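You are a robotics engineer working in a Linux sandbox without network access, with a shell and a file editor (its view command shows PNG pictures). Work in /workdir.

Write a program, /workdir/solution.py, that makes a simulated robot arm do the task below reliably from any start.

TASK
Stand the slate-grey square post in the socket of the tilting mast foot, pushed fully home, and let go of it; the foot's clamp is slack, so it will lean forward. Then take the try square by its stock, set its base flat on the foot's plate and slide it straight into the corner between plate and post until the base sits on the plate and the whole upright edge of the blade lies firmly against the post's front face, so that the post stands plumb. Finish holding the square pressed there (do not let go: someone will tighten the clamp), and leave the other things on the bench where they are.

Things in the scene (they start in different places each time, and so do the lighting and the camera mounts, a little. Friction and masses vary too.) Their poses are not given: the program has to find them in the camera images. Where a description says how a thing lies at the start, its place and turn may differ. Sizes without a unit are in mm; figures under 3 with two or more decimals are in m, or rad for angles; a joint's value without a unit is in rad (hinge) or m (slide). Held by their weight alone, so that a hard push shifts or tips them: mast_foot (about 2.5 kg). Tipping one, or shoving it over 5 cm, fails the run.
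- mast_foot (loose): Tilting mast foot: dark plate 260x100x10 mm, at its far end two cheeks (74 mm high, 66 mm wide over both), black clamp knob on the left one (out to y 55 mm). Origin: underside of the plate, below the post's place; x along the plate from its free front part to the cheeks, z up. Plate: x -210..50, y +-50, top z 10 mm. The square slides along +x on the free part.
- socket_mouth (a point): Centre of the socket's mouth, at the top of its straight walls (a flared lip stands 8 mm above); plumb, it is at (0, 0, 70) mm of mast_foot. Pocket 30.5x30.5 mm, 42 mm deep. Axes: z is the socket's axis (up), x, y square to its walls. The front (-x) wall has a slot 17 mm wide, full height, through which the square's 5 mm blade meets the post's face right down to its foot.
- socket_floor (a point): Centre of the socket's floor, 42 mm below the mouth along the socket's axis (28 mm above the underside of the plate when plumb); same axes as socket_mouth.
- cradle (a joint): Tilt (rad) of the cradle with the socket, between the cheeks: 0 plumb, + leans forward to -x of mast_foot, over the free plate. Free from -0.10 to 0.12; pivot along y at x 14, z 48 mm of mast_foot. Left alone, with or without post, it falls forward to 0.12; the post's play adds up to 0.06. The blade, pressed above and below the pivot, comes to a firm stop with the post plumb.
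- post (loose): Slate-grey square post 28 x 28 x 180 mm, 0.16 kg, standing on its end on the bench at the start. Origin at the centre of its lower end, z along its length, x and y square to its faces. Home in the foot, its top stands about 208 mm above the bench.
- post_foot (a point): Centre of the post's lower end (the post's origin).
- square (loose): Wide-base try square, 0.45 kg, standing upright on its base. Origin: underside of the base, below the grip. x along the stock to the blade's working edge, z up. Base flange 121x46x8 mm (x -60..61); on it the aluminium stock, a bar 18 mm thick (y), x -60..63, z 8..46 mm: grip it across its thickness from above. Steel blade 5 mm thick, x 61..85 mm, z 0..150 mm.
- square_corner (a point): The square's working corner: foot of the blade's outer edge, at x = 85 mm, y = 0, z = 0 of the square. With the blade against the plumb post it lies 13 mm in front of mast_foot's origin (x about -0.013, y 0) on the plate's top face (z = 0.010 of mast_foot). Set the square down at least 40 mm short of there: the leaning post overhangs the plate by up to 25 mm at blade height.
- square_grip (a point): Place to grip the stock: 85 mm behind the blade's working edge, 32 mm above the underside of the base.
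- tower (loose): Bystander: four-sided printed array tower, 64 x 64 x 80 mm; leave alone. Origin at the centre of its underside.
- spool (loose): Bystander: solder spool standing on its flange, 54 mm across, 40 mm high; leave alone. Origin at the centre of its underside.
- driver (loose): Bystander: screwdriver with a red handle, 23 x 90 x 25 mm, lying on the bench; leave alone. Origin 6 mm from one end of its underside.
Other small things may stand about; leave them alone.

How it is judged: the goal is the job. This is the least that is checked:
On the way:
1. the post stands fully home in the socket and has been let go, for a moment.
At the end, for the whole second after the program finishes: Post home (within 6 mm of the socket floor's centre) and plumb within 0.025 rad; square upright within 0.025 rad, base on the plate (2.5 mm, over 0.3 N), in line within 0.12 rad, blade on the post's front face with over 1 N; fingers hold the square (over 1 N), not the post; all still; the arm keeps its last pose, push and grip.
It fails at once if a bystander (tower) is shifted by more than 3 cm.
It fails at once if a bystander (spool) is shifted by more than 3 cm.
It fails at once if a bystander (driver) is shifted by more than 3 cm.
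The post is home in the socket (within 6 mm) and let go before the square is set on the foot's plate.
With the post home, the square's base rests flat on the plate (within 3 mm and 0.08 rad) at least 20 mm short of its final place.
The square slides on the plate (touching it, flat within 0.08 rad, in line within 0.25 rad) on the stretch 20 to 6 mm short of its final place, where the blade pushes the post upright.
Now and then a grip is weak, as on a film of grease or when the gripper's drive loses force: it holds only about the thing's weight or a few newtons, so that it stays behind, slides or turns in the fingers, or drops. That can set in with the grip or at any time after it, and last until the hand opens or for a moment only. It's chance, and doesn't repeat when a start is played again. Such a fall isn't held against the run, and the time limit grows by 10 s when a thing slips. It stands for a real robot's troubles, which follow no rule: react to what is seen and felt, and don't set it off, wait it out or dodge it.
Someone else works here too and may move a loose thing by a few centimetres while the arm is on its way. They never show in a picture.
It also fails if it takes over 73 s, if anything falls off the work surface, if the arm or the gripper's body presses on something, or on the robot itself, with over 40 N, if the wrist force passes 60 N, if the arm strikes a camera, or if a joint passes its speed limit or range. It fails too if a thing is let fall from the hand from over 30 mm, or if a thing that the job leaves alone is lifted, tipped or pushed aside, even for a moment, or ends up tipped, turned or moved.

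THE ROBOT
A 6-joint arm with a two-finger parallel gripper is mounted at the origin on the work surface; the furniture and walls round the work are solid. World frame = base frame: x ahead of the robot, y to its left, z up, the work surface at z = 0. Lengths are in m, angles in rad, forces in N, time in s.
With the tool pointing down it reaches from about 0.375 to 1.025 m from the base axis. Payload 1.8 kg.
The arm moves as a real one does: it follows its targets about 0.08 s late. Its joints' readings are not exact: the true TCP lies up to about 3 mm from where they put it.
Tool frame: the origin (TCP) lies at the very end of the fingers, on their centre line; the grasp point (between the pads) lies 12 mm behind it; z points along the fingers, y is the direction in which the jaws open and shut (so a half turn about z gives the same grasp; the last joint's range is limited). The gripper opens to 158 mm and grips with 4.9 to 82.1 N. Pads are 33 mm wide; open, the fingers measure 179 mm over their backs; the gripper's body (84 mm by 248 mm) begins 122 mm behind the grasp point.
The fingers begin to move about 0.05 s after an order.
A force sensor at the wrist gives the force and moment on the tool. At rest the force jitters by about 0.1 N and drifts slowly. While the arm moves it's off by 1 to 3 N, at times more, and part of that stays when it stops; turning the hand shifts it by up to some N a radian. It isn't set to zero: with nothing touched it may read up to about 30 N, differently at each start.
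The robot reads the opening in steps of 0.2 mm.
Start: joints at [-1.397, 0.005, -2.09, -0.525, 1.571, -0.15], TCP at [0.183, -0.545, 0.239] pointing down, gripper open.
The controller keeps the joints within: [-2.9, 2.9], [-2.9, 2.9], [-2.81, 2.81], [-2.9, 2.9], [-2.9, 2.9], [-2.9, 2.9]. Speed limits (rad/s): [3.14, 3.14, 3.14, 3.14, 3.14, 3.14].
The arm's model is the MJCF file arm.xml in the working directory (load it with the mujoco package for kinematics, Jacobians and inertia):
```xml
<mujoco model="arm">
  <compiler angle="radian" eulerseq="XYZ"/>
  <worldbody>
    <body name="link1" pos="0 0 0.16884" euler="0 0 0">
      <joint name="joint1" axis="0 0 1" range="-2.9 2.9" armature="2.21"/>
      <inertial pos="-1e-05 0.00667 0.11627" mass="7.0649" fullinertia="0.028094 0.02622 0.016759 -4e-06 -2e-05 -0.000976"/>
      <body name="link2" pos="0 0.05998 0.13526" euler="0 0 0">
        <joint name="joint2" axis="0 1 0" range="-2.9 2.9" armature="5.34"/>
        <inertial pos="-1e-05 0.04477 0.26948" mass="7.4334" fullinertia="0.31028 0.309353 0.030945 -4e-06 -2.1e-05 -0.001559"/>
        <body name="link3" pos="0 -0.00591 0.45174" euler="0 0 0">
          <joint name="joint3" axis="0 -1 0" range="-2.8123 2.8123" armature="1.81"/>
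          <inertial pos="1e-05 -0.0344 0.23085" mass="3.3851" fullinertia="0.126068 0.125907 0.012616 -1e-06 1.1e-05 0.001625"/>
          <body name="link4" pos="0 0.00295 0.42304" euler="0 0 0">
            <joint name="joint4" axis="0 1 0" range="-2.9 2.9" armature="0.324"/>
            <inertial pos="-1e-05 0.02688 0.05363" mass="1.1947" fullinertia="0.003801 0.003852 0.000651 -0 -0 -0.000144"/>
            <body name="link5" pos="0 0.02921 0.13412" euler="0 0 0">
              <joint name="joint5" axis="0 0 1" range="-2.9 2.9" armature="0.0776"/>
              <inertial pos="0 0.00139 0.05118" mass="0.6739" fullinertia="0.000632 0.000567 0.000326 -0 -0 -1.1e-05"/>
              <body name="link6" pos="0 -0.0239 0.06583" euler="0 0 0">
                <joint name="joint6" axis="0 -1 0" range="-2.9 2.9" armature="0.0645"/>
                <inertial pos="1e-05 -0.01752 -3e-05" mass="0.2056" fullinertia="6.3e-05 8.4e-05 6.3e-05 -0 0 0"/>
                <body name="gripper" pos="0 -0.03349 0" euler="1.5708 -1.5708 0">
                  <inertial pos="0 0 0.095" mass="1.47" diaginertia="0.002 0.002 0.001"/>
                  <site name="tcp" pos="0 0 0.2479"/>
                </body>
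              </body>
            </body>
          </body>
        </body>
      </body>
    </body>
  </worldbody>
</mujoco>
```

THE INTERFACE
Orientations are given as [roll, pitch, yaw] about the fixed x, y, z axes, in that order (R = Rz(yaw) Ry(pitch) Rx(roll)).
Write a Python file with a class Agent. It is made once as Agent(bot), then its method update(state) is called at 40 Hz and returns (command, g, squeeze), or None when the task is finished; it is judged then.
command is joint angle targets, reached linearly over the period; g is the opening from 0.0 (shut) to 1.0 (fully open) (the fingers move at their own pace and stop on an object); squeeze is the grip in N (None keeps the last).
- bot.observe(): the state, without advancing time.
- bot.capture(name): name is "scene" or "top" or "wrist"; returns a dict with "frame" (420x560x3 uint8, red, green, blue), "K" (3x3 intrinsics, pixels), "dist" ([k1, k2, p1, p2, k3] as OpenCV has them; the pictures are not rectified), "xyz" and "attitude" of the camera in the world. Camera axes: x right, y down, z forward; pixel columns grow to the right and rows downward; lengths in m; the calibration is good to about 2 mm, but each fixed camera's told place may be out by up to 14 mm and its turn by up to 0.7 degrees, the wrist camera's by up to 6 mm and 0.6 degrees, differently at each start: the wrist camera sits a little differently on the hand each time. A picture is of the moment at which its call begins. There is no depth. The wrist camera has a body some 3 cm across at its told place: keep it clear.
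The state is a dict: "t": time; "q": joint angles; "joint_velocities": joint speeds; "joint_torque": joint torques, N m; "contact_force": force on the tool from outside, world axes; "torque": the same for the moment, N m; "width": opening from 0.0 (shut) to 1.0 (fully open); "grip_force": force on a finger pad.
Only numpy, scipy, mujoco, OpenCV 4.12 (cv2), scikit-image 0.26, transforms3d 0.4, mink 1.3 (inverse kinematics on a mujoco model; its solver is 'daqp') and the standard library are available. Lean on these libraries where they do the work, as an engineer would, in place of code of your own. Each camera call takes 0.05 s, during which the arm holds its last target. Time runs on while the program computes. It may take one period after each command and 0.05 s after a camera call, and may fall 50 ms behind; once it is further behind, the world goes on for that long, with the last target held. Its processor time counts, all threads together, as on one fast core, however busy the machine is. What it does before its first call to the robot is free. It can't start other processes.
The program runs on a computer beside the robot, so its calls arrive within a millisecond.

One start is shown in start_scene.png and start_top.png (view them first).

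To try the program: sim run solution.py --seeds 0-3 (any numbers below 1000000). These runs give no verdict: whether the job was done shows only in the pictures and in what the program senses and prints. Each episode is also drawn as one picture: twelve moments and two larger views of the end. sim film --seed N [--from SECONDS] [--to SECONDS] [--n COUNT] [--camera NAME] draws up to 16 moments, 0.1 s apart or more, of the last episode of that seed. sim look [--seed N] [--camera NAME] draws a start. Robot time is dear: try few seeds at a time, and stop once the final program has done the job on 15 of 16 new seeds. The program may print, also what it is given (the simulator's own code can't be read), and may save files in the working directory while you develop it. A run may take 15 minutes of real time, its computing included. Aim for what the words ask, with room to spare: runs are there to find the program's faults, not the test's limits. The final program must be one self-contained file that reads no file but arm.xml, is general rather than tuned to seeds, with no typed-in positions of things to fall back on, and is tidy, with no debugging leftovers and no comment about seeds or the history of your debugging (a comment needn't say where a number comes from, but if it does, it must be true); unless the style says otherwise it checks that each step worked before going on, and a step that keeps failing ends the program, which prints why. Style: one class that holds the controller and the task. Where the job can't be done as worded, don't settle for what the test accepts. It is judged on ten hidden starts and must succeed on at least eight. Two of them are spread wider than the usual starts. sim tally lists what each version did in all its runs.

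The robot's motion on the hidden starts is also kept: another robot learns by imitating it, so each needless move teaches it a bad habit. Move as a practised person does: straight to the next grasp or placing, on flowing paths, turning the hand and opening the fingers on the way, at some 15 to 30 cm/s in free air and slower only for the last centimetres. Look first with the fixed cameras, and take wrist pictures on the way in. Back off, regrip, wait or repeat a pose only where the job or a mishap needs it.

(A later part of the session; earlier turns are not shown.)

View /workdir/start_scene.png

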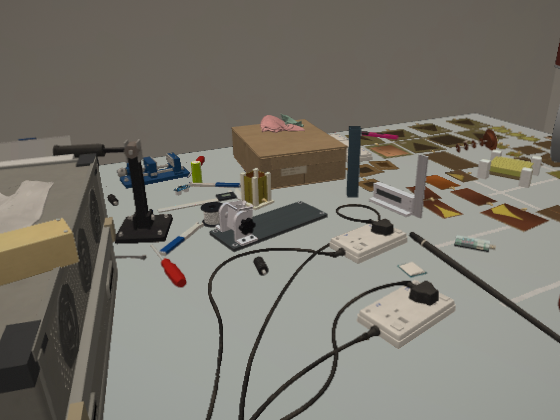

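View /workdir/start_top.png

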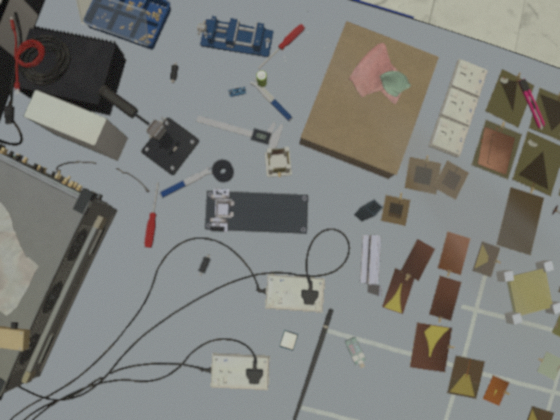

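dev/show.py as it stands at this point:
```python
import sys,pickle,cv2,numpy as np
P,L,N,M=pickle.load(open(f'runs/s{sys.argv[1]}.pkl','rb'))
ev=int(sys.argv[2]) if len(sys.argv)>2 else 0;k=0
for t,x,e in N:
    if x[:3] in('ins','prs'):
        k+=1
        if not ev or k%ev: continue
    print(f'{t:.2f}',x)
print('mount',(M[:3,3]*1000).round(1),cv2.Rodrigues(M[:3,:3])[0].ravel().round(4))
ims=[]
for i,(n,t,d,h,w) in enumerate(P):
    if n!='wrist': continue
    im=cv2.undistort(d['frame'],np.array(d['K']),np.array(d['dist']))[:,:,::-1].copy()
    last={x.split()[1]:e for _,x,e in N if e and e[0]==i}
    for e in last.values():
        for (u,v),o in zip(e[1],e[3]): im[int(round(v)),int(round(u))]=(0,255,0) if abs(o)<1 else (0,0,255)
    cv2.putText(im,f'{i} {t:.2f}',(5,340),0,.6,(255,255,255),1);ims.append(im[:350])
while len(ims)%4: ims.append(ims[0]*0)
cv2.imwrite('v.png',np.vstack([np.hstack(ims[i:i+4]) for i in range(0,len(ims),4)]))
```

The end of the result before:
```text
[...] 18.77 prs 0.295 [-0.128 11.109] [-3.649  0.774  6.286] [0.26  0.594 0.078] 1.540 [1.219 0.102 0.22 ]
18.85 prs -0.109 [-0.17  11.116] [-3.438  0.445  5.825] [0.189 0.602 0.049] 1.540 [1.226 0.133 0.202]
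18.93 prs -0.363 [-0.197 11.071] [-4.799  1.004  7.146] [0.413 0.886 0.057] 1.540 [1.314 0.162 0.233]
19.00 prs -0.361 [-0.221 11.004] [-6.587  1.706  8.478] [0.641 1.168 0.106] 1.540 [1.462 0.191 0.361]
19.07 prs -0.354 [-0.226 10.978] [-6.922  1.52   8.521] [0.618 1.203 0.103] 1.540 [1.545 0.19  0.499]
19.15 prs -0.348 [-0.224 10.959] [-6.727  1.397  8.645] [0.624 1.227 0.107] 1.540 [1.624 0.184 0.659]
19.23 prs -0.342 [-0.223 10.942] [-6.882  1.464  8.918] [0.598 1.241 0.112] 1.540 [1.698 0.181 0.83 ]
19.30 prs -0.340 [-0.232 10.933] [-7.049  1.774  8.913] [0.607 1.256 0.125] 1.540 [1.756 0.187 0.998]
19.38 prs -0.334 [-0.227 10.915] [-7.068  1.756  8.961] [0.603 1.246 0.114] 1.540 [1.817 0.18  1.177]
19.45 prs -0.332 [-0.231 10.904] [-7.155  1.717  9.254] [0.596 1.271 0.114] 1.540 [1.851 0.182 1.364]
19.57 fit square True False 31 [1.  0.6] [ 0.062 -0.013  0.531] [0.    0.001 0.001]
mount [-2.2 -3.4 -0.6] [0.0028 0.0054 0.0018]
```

View /workdir/pics/film_13_0.png

```bash
cd /workdir; python dev/show.py 1 5 | grep -v ins | tail -42;  python dev/show.py 3 5 | grep prs; python dev/show.py 2 | grep -v ins
```

View /workdir/v.png

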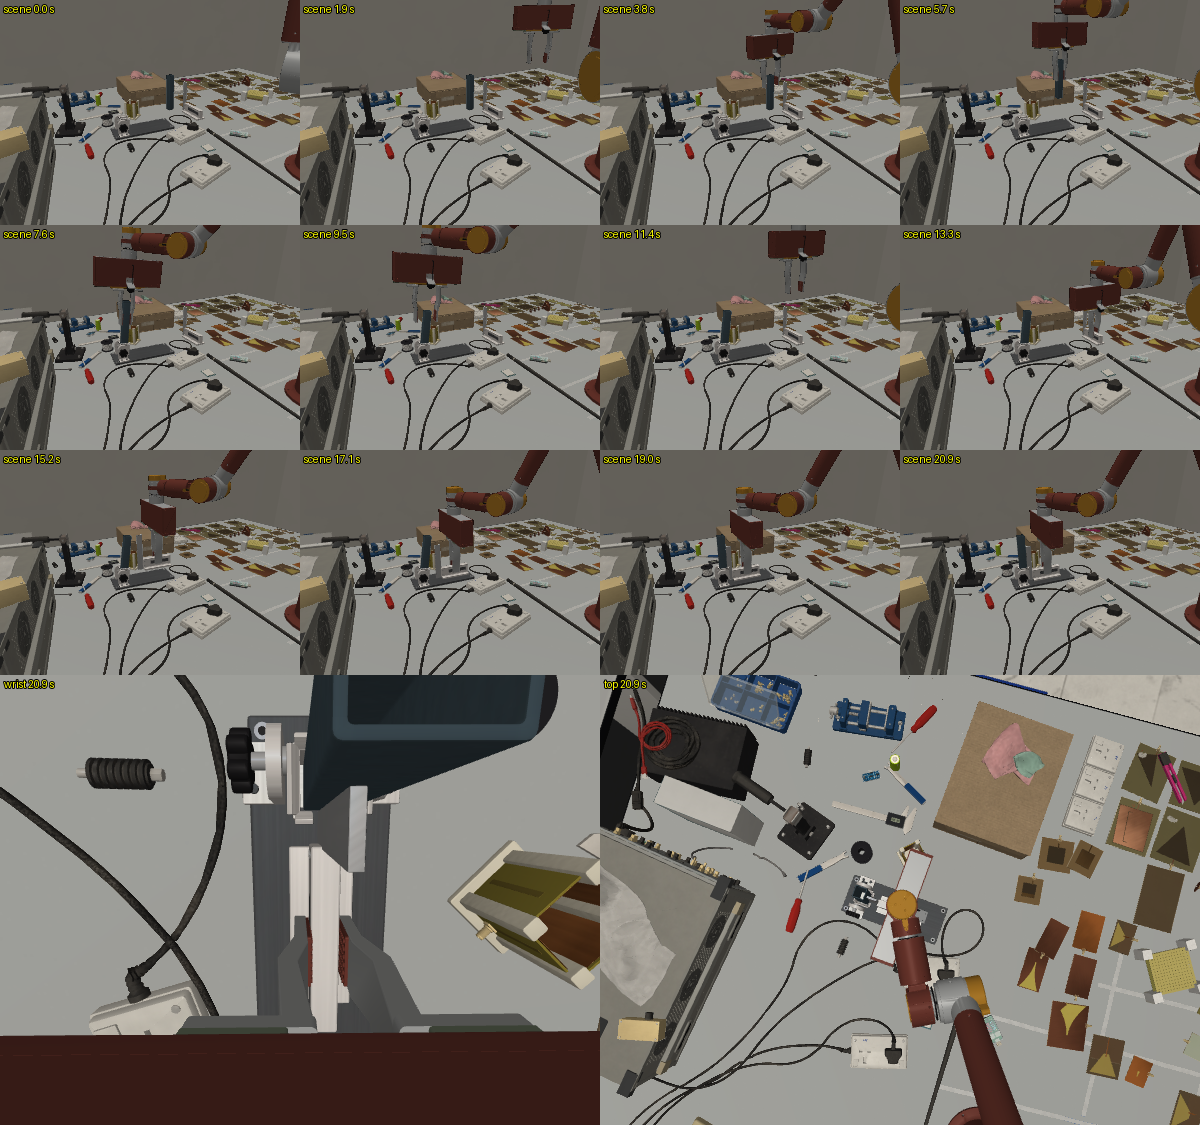

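```text
6.90 fit foot True False 94 [1. 1.] [-0.07   0.02   0.054] [ 0. -0.  0.]
10.15 fit post True True 114 [0.864 0.955 0.871] [ 0.327  0.817 -1.388] [ 0.007 -0.032  0.006]
10.15 home [ 0.409  1.381 -1.396]
11.65 search square 0.544 [ 0.523 -0.071  0.   ] 2.516
11.65 fit square True True 218 [0.95  0.812 1.   ] [ 1.542  0.455 -0.215] [-0.001  0.     0.023]
12.80 fit square True False 239 [0.98  0.872 0.915] [-0.715  0.285 -0.208] [-0.002 -0.     0.   ]
13.60 grip 0.018 59.992
14.18 fit square True False 125 [0.76  0.758 0.824] [-0.137 -0.476 -0.067] [-0.001  0.004  0.002]
14.20 fit foot True False 23 [1. 1.] [ 2.103 -1.329  0.484] [-0.     0.002  0.002]
15.10 fit square True False 124 [0.811 0.788 0.824] [-0.063 -0.095  0.944] [-0.001  0.     0.   ]
15.10 fit foot True False 30 [0.952 1.   ] [-1.254 -0.792 -0.067] [-0.  0. -0.]
15.45 fit square True False 127 [0.792 0.606 0.588] [-0.2   -0.111  1.751] [-0.     0.003  0.001]
15.47 fit foot True False 42 [1. 1.] [-0.751 -0.272 -0.292] [-0. -0. -0.]
16.18 prs 47.095 [ 0.16  15.118] [-0.012  0.224  0.184] [-0.012  0.006 -0.014] 0.000 [ 0.083 -0.122 -0.768]
16.30 prs 46.589 [-0.697 14.553] [ 0.23  -0.032  0.176] [-0.001 -0.013  0.005] 0.000 [-0.402  0.7   -1.535]
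16.43 prs 46.723 [-0.443 13.142] [-0.282 -0.181 -0.2  ] [ 0.013  0.017 -0.011] 0.000 [-0.27   0.449 -1.611]
16.55 prs 46.771 [-0.807 12.027] [-0.371  0.665  1.807] [ 0.086  0.224 -0.028] 0.000 [-0.231  0.796 -1.634]
16.68 prs 46.586 [-1.6   11.944] [-0.054  1.579  6.778] [ 0.476  0.425 -0.071] -0.004 [-0.033  1.528 -1.554]
16.80 prs 46.557 [-1.75  11.721] [-0.895  1.041  8.249] [ 0.419  0.707 -0.068] 0.438 [ 3.039  1.621 -1.275]
16.93 prs 44.863 [-1.541 11.317] [-2.866 -0.258 11.806] [0.187 1.294 0.021] 2.362 [ 5.546  1.354 -0.661]
17.05 prs 39.699 [-1.072 11.655] [-1.777  0.006  8.313] [0.187 0.962 0.017] 2.045 [ 5.353  0.905 -0.447]
17.18 prs 34.360 [-0.67  11.678] [-1.325 -0.226  8.368] [0.126 0.992 0.003] 1.547 [ 5.02   0.54  -0.217]
17.30 prs 28.752 [-0.446 11.747] [-1.861 -0.016  8.059] [ 0.032  0.994 -0.018] 1.682 [ 4.329  0.372 -0.047]
17.43 prs 23.468 [-0.254 11.852] [-1.846  0.011  7.472] [-0.068  0.933 -0.002] 1.682 [3.806 0.217 0.043]
17.55 prs 18.488 [-0.071 11.906] [-1.459 -0.255  7.105] [-0.116  0.896 -0.015] 1.682 [3.829 0.052 0.177]
17.68 prs 13.244 [ 0.214 12.015] [-1.386  0.142  7.105] [-0.125  0.797 -0.033] 1.682 [ 2.769 -0.195  0.251]
17.80 prs 9.699 [ 0.229 11.986] [-1.629  0.148  7.098] [-0.137  0.878 -0.039] 1.682 [ 2.051 -0.215  0.35 ]
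17.93 prs 7.037 [ 0.391 12.043] [-1.532 -0.125  6.585] [-0.104  0.798 -0.021] 1.682 [ 1.317 -0.366  0.384]
18.05 prs 5.313 [ 0.451 12.078] [-1.446 -0.086  6.166] [-0.124  0.752 -0.006] 1.682 [ 0.89  -0.429  0.39 ]
18.18 prs 4.118 [ 0.471 12.118] [-1.84  -0.122  5.828] [-0.096  0.723 -0.021] 1.682 [ 0.693 -0.453  0.356]
18.30 prs 3.086 [ 0.457 12.15 ] [-1.567 -0.193  5.461] [-0.086  0.691 -0.019] 1.682 [ 0.651 -0.441  0.312]
18.43 prs 2.026 [ 0.43  12.184] [-1.632  0.197  5.513] [-0.08   0.657 -0.009] 1.682 [ 0.589 -0.413  0.244]
18.55 prs 1.283 [ 0.361 12.104] [-2.531  0.834  6.024] [ 0.094  0.888 -0.028] 1.682 [ 0.788 -0.359  0.24 ]
18.68 prs 1.055 [ 0.159 11.91 ] [-3.702  0.631  5.84 ] [ 0.101  1.157 -0.009] 1.682 [ 1.268 -0.183  0.348]
18.80 prs 0.196 [ 0.062 11.962] [-3.27   0.061  4.907] [-0.025  1.056  0.008] 1.682 [ 1.124 -0.081  0.258]
18.93 prs 0.037 [-0.035 11.803] [-5.173  1.479  7.09 ] [ 0.389  1.503 -0.013] 1.682 [ 1.492 -0.017  0.352]
19.05 prs 0.053 [-0.109 11.691] [-5.883  1.391  6.775] [ 0.356  1.68  -0.013] 1.682 [1.794 0.041 0.479]
19.18 prs 0.064 [-0.126 11.648] [-6.524  1.238  6.48 ] [ 0.285  1.713 -0.011] 1.682 [1.996 0.049 0.554]
19.30 prs 0.070 [-0.14  11.615] [-6.872  1.366  6.5  ] [0.317 1.773 0.011] 1.682 [2.147 0.058 0.616]
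19.43 prs 0.081 [-0.154 11.582] [-6.894  0.981  6.2  ] [0.249 1.797 0.015] 1.682 [2.289 0.066 0.654]
19.57 fit square True False 127 [0.818 0.697 0.588] [-0.037 -0.073  0.545] [-0.     0.001  0.   ]
mount [ 4.4 -1.7 -1.6] [ 0.0039 -0.0028  0.0013]
16.02 prs 46.704 [-0.501 14.783] [-0.171  0.283  0.184] [ 0.001 -0.005 -0.01 ] 0.000 [-0.292  0.497 -1.217]
16.15 prs 46.645 [-0.624 13.759] [0.024 0.049 0.152] [ 0.014  0.017 -0.007] 0.000 [-0.344  0.608 -1.643]
16.27 prs 46.760 [-0.27  12.092] [0.032 0.111 0.256] [ 0.017 -0.002 -0.003] 0.000 [-0.233  0.268 -1.429]
16.40 prs 46.799 [-0.21 10.57] [-1.586  2.389  6.196] [0.763 0.304 0.028] 0.000 [-0.194  0.213 -1.049]
16.52 prs 46.411 [-1.205 10.704] [-0.51   1.492  6.651] [ 0.535  0.244 -0.031] 0.153 [-0.439  1.151 -1.229]
16.65 prs 46.352 [-1.312 10.664] [-1.224  1.564  8.274] [ 0.59   0.347 -0.002] 0.708 [ 1.993  1.281 -1.124]
16.77 prs 44.739 [-1.19  10.528] [-3.302 -0.343 11.191] [0.122 0.575 0.025] 2.483 [ 4.649  1.184 -0.762]
16.90 prs 39.792 [-0.646 10.68 ] [-1.412  0.442  8.114] [0.188 0.437 0.043] 1.731 [ 4.714  0.665 -0.52 ]
17.02 prs 34.584 [-0.524 10.605] [-1.699 -0.313  8.558] [0.152 0.379 0.037] 1.598 [ 4.455  0.52  -0.229]
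17.15 prs 29.392 [-0.328 10.546] [-1.339 -0.262  7.87 ] [0.146 0.305 0.031] 1.469 [4.213 0.335 0.019]
17.27 prs 24.292 [-0.077 10.516] [-2.017 -0.484  6.898] [0.134 0.285 0.035] 1.335 [3.912 0.096 0.179]
17.40 prs 19.378 [ 0.16  10.531] [-1.751  0.264  6.711] [0.134 0.281 0.026] 1.335 [ 3.762 -0.133  0.309]
17.52 prs 14.506 [ 0.375 10.558] [-1.284  0.112  6.166] [0.162 0.269 0.045] 1.335 [ 3.248 -0.337  0.373]
17.65 prs 10.587 [ 0.354 10.54 ] [-1.758 -0.329  6.336] [0.145 0.317 0.041] 1.335 [ 2.381 -0.322  0.419]
17.77 prs 7.798 [ 0.436 10.548] [-1.139 -0.155  5.863] [0.142 0.275 0.03 ] 1.335 [ 1.704 -0.402  0.435]
17.90 prs 5.857 [ 0.438 10.571] [-1.593  0.141  5.273] [0.091 0.294 0.041] 1.335 [ 1.252 -0.416  0.389]
18.02 prs 4.459 [ 0.421 10.588] [-1.451 -0.012  5.336] [0.152 0.287 0.017] 1.335 [ 0.897 -0.398  0.323]
18.15 prs 3.454 [ 0.333 10.6  ] [-1.699 -0.119  5.375] [0.153 0.305 0.034] 1.335 [ 0.857 -0.32   0.238]
18.27 prs 2.453 [ 0.228 10.617] [-1.493 -0.022  5.242] [0.155 0.313 0.015] 1.335 [ 0.832 -0.22   0.148]
18.40 prs 1.428 [ 0.123 10.631] [-1.611  0.052  5.131] [0.146 0.323 0.02 ] 1.335 [ 0.8   -0.12   0.058]
18.52 prs 0.825 [ 0.016 10.55 ] [-3.126  1.038  7.303] [0.495 0.685 0.03 ] 1.335 [ 1.059 -0.023  0.063]
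18.65 prs 0.293 [-0.227 10.536] [-3.327  0.355  6.07 ] [0.28  0.663 0.069] 1.335 [1.191 0.197 0.094]
18.77 prs -0.437 [-0.286 10.549] [-3.334  0.154  5.618] [0.179 0.694 0.05 ] 1.335 [1.156 0.239 0.058]
18.90 prs -0.443 [-0.331 10.424] [-5.948  1.74   8.634] [0.671 1.194 0.076] 1.335 [1.495 0.28  0.26 ]
19.02 prs -0.431 [-0.331 10.372] [-6.461  1.484  8.725] [0.683 1.282 0.103] 1.335 [1.678 0.275 0.515]
19.15 prs -0.420 [-0.336 10.348] [-6.655  1.706  8.39 ] [0.649 1.301 0.101] 1.335 [1.822 0.276 0.76 ]
19.27 prs -0.418 [-0.34  10.325] [-6.548  1.737  8.694] [0.609 1.32  0.11 ] 1.335 [1.923 0.278 1.021]
0.23 find post 1.764 [ 0.654 -0.024] [ 0.696 -0.058] 1.080 1.374
1.38 find square 0.846 [ 0.49  -0.028] [ 0.523 -0.061] -0.480 -0.436
2.15 find foot 1.218 [0.577 0.312] [0.612 0.297] 1.257 1.257
2.88 search post 0.662 [ 0.679 -0.059  0.   ] 1.227
2.88 fit post True True 162 [0.8 0.7 1. ] [ 3.248 -0.29  -1.113] [0.001 0.001 0.093]
3.40 fit post True False 162 [1.    0.867 1.   ] [-2.078  0.671  0.152] [-0.001  0.     0.01 ]
4.53 grip 0.027 39.943
5.30 fit post False False 101 [0.28  0.067 0.459] [ 0.65  -0.061  0.187] [-0.004  0.001 -0.   ]
5.42 heldsearch 0.617 [[ 0.97  -0.     0.243 -0.036]
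 [-0.     1.    -0.    -0.   ]
 [-0.243 -0.     0.97  -0.025]
 [ 0.     0.     0.     1.   ]]
5.42 fit post False True 95 [0.292 0.567 1.   ] [-3.374  0.025  7.663] [-0.     0.025 -0.001]
7.17 fit post False True 128 [0.5   0.    0.621] [-10.349  -1.544   0.136] [-0.001 -0.001  0.007]
7.20 fit post False True 140 [0.538 0.067 0.424] [-1.332 -1.736  1.66 ] [-0.002  0.01  -0.002]
7.22 search post 0.823 [ 0.697 -0.065  0.   ] -0.277
7.22 fit post True True 162 [0.9 1.  1. ] [0.391 0.017 0.353] [-0.001 -0.002 -0.023]
7.90 grip 0.028 39.929
8.65 fit post True False 78 [1.    1.    0.872] [ 0.271 -0.048  0.787] [ 0.004  0.003 -0.   ]
9.93 fit post True False 78 [1.    1.    0.897] [0.035 0.016 0.201] [ 0.  0. -0.]
9.95 search foot 0.626 [0.593 0.298 0.   ] 1.257
9.97 fit foot True True 81 [0.979 1.   ] [-0.639 -0.678  0.305] [ 0.     0.    -0.005]
10.28 fit post True False 78 [1.    1.    0.795] [0.129 0.021 0.33 ] [-0.  0. -0.]
10.28 fit foot True False 91 [1. 1.] [-0.926 -0.159  0.271] [-0.     0.     0.001]
13.53 fit post True True 113 [1.    0.909 0.812] [-0.75   0.579 -2.292] [ 0.007  0.008 -0.002]
13.53 home [-0.744  0.956 -2.319]
14.88 search square 0.574 [ 0.513 -0.065  0.   ] 2.676
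14.90 fit square True True 202 [0.989 0.462 0.786] [ 1.204 -0.57   0.254] [ 0.002 -0.    -0.004]
16.02 fit square False False 236 [0.915 0.538 0.318] [ 0.127 -2.174  0.414] [-0.002 -0.001  0.002]
16.05 fit square False False 236 [0.915 0.538 0.318] [ 0.127 -2.174  0.414] [-0.002 -0.001  0.002]
16.07 search square 0.495 [ 0.513 -0.062  0.   ] 2.672
16.10 fit square False True 235 [0.987 0.564 0.326] [0.318 0.043 0.278] [-0.002 -0.001  0.001]
16.10 fit square False True 237 [0.98  0.538 0.311] [ 0.24  -0.071 -0.261] [-0.007 -0.03  -0.   ]
16.35 fit square True True 203 [1.    0.432 0.737] [ 0.524 -2.26   0.618] [0.001 0.    0.001]
16.88 grip 0.018 59.888
17.45 fit square False False 109 [0.903 0.394 0.143] [-0.071  0.162  0.182] [-0.     0.002 -0.   ]
17.57 heldsearch 0.299 [[ 0.99   0.    -0.14   0.001]
 [ 0.     1.     0.    -0.   ]
 [ 0.14  -0.     0.99   0.01 ]
 [ 0.     0.     0.     1.   ]]
17.57 fit square False True 87 [0.889 0.429 0.1  ] [-0.404  0.016 -6.371] [-0.     0.053 -0.003]
18.93 fit square True True 199 [0.966 0.459 0.412] [-1.511  0.304  1.025] [-0.    -0.    -0.005]
19.43 grip 0.018 59.899
20.00 fit square False False 113 [0.91  0.375 0.143] [-0.11   0.146  0.229] [ 0.     0.002 -0.001]
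20.12 heldsearch 0.304 [[ 0.951 -0.    -0.31   0.009]
 [-0.     1.     0.    -0.   ]
 [ 0.31  -0.     0.951  0.007]
 [ 0.     0.     0.     1.   ]]
20.12 fit square True True 92 [0.803 0.364 0.4  ] [-7.379  0.034  2.637] [-0.     0.089 -0.005]
21.60 fit square True False 89 [0.985 0.571 1.   ] [ 1.561  0.001 -3.291] [-0.     0.1    0.001]
21.62 fit foot False False 26 [1.  0.3] [ 0.412 -0.891  0.125] [-0.     0.     0.005]
22.65 fit square True False 88 [0.922 0.643 1.   ] [0.427 0.031 0.265] [-0. -0. -0.]
22.68 fit foot False False 32 [0.762 0.333] [-2.407 -2.573  0.225] [-0.   -0.    0.01]
22.70 search foot 0.314 [0.6   0.302 0.   ] 1.257
22.73 fit foot True True 27 [1. 1.] [ 0.127 -0.427 -0.212] [-0.    -0.    -0.002]
23.00 fit square True False 89 [0.954 0.643 1.   ] [-0.655  0.052  0.351] [0.    0.004 0.   ]
23.02 fit foot True False 32 [1. 1.] [-0.58  -0.955 -0.418] [-0.    -0.     0.001]
24.32 fit square True False 89 [1.    0.714 0.9  ] [ 0.004 -0.014  0.723] [0.    0.005 0.   ]
24.32 fit foot True False 39 [1.    0.875] [-0.108 -0.024  0.052] [ 0.  0. -0.]
mount [ 0.3  0.5 -2.5] [ 0.0001 -0.0041 -0.0014]
```

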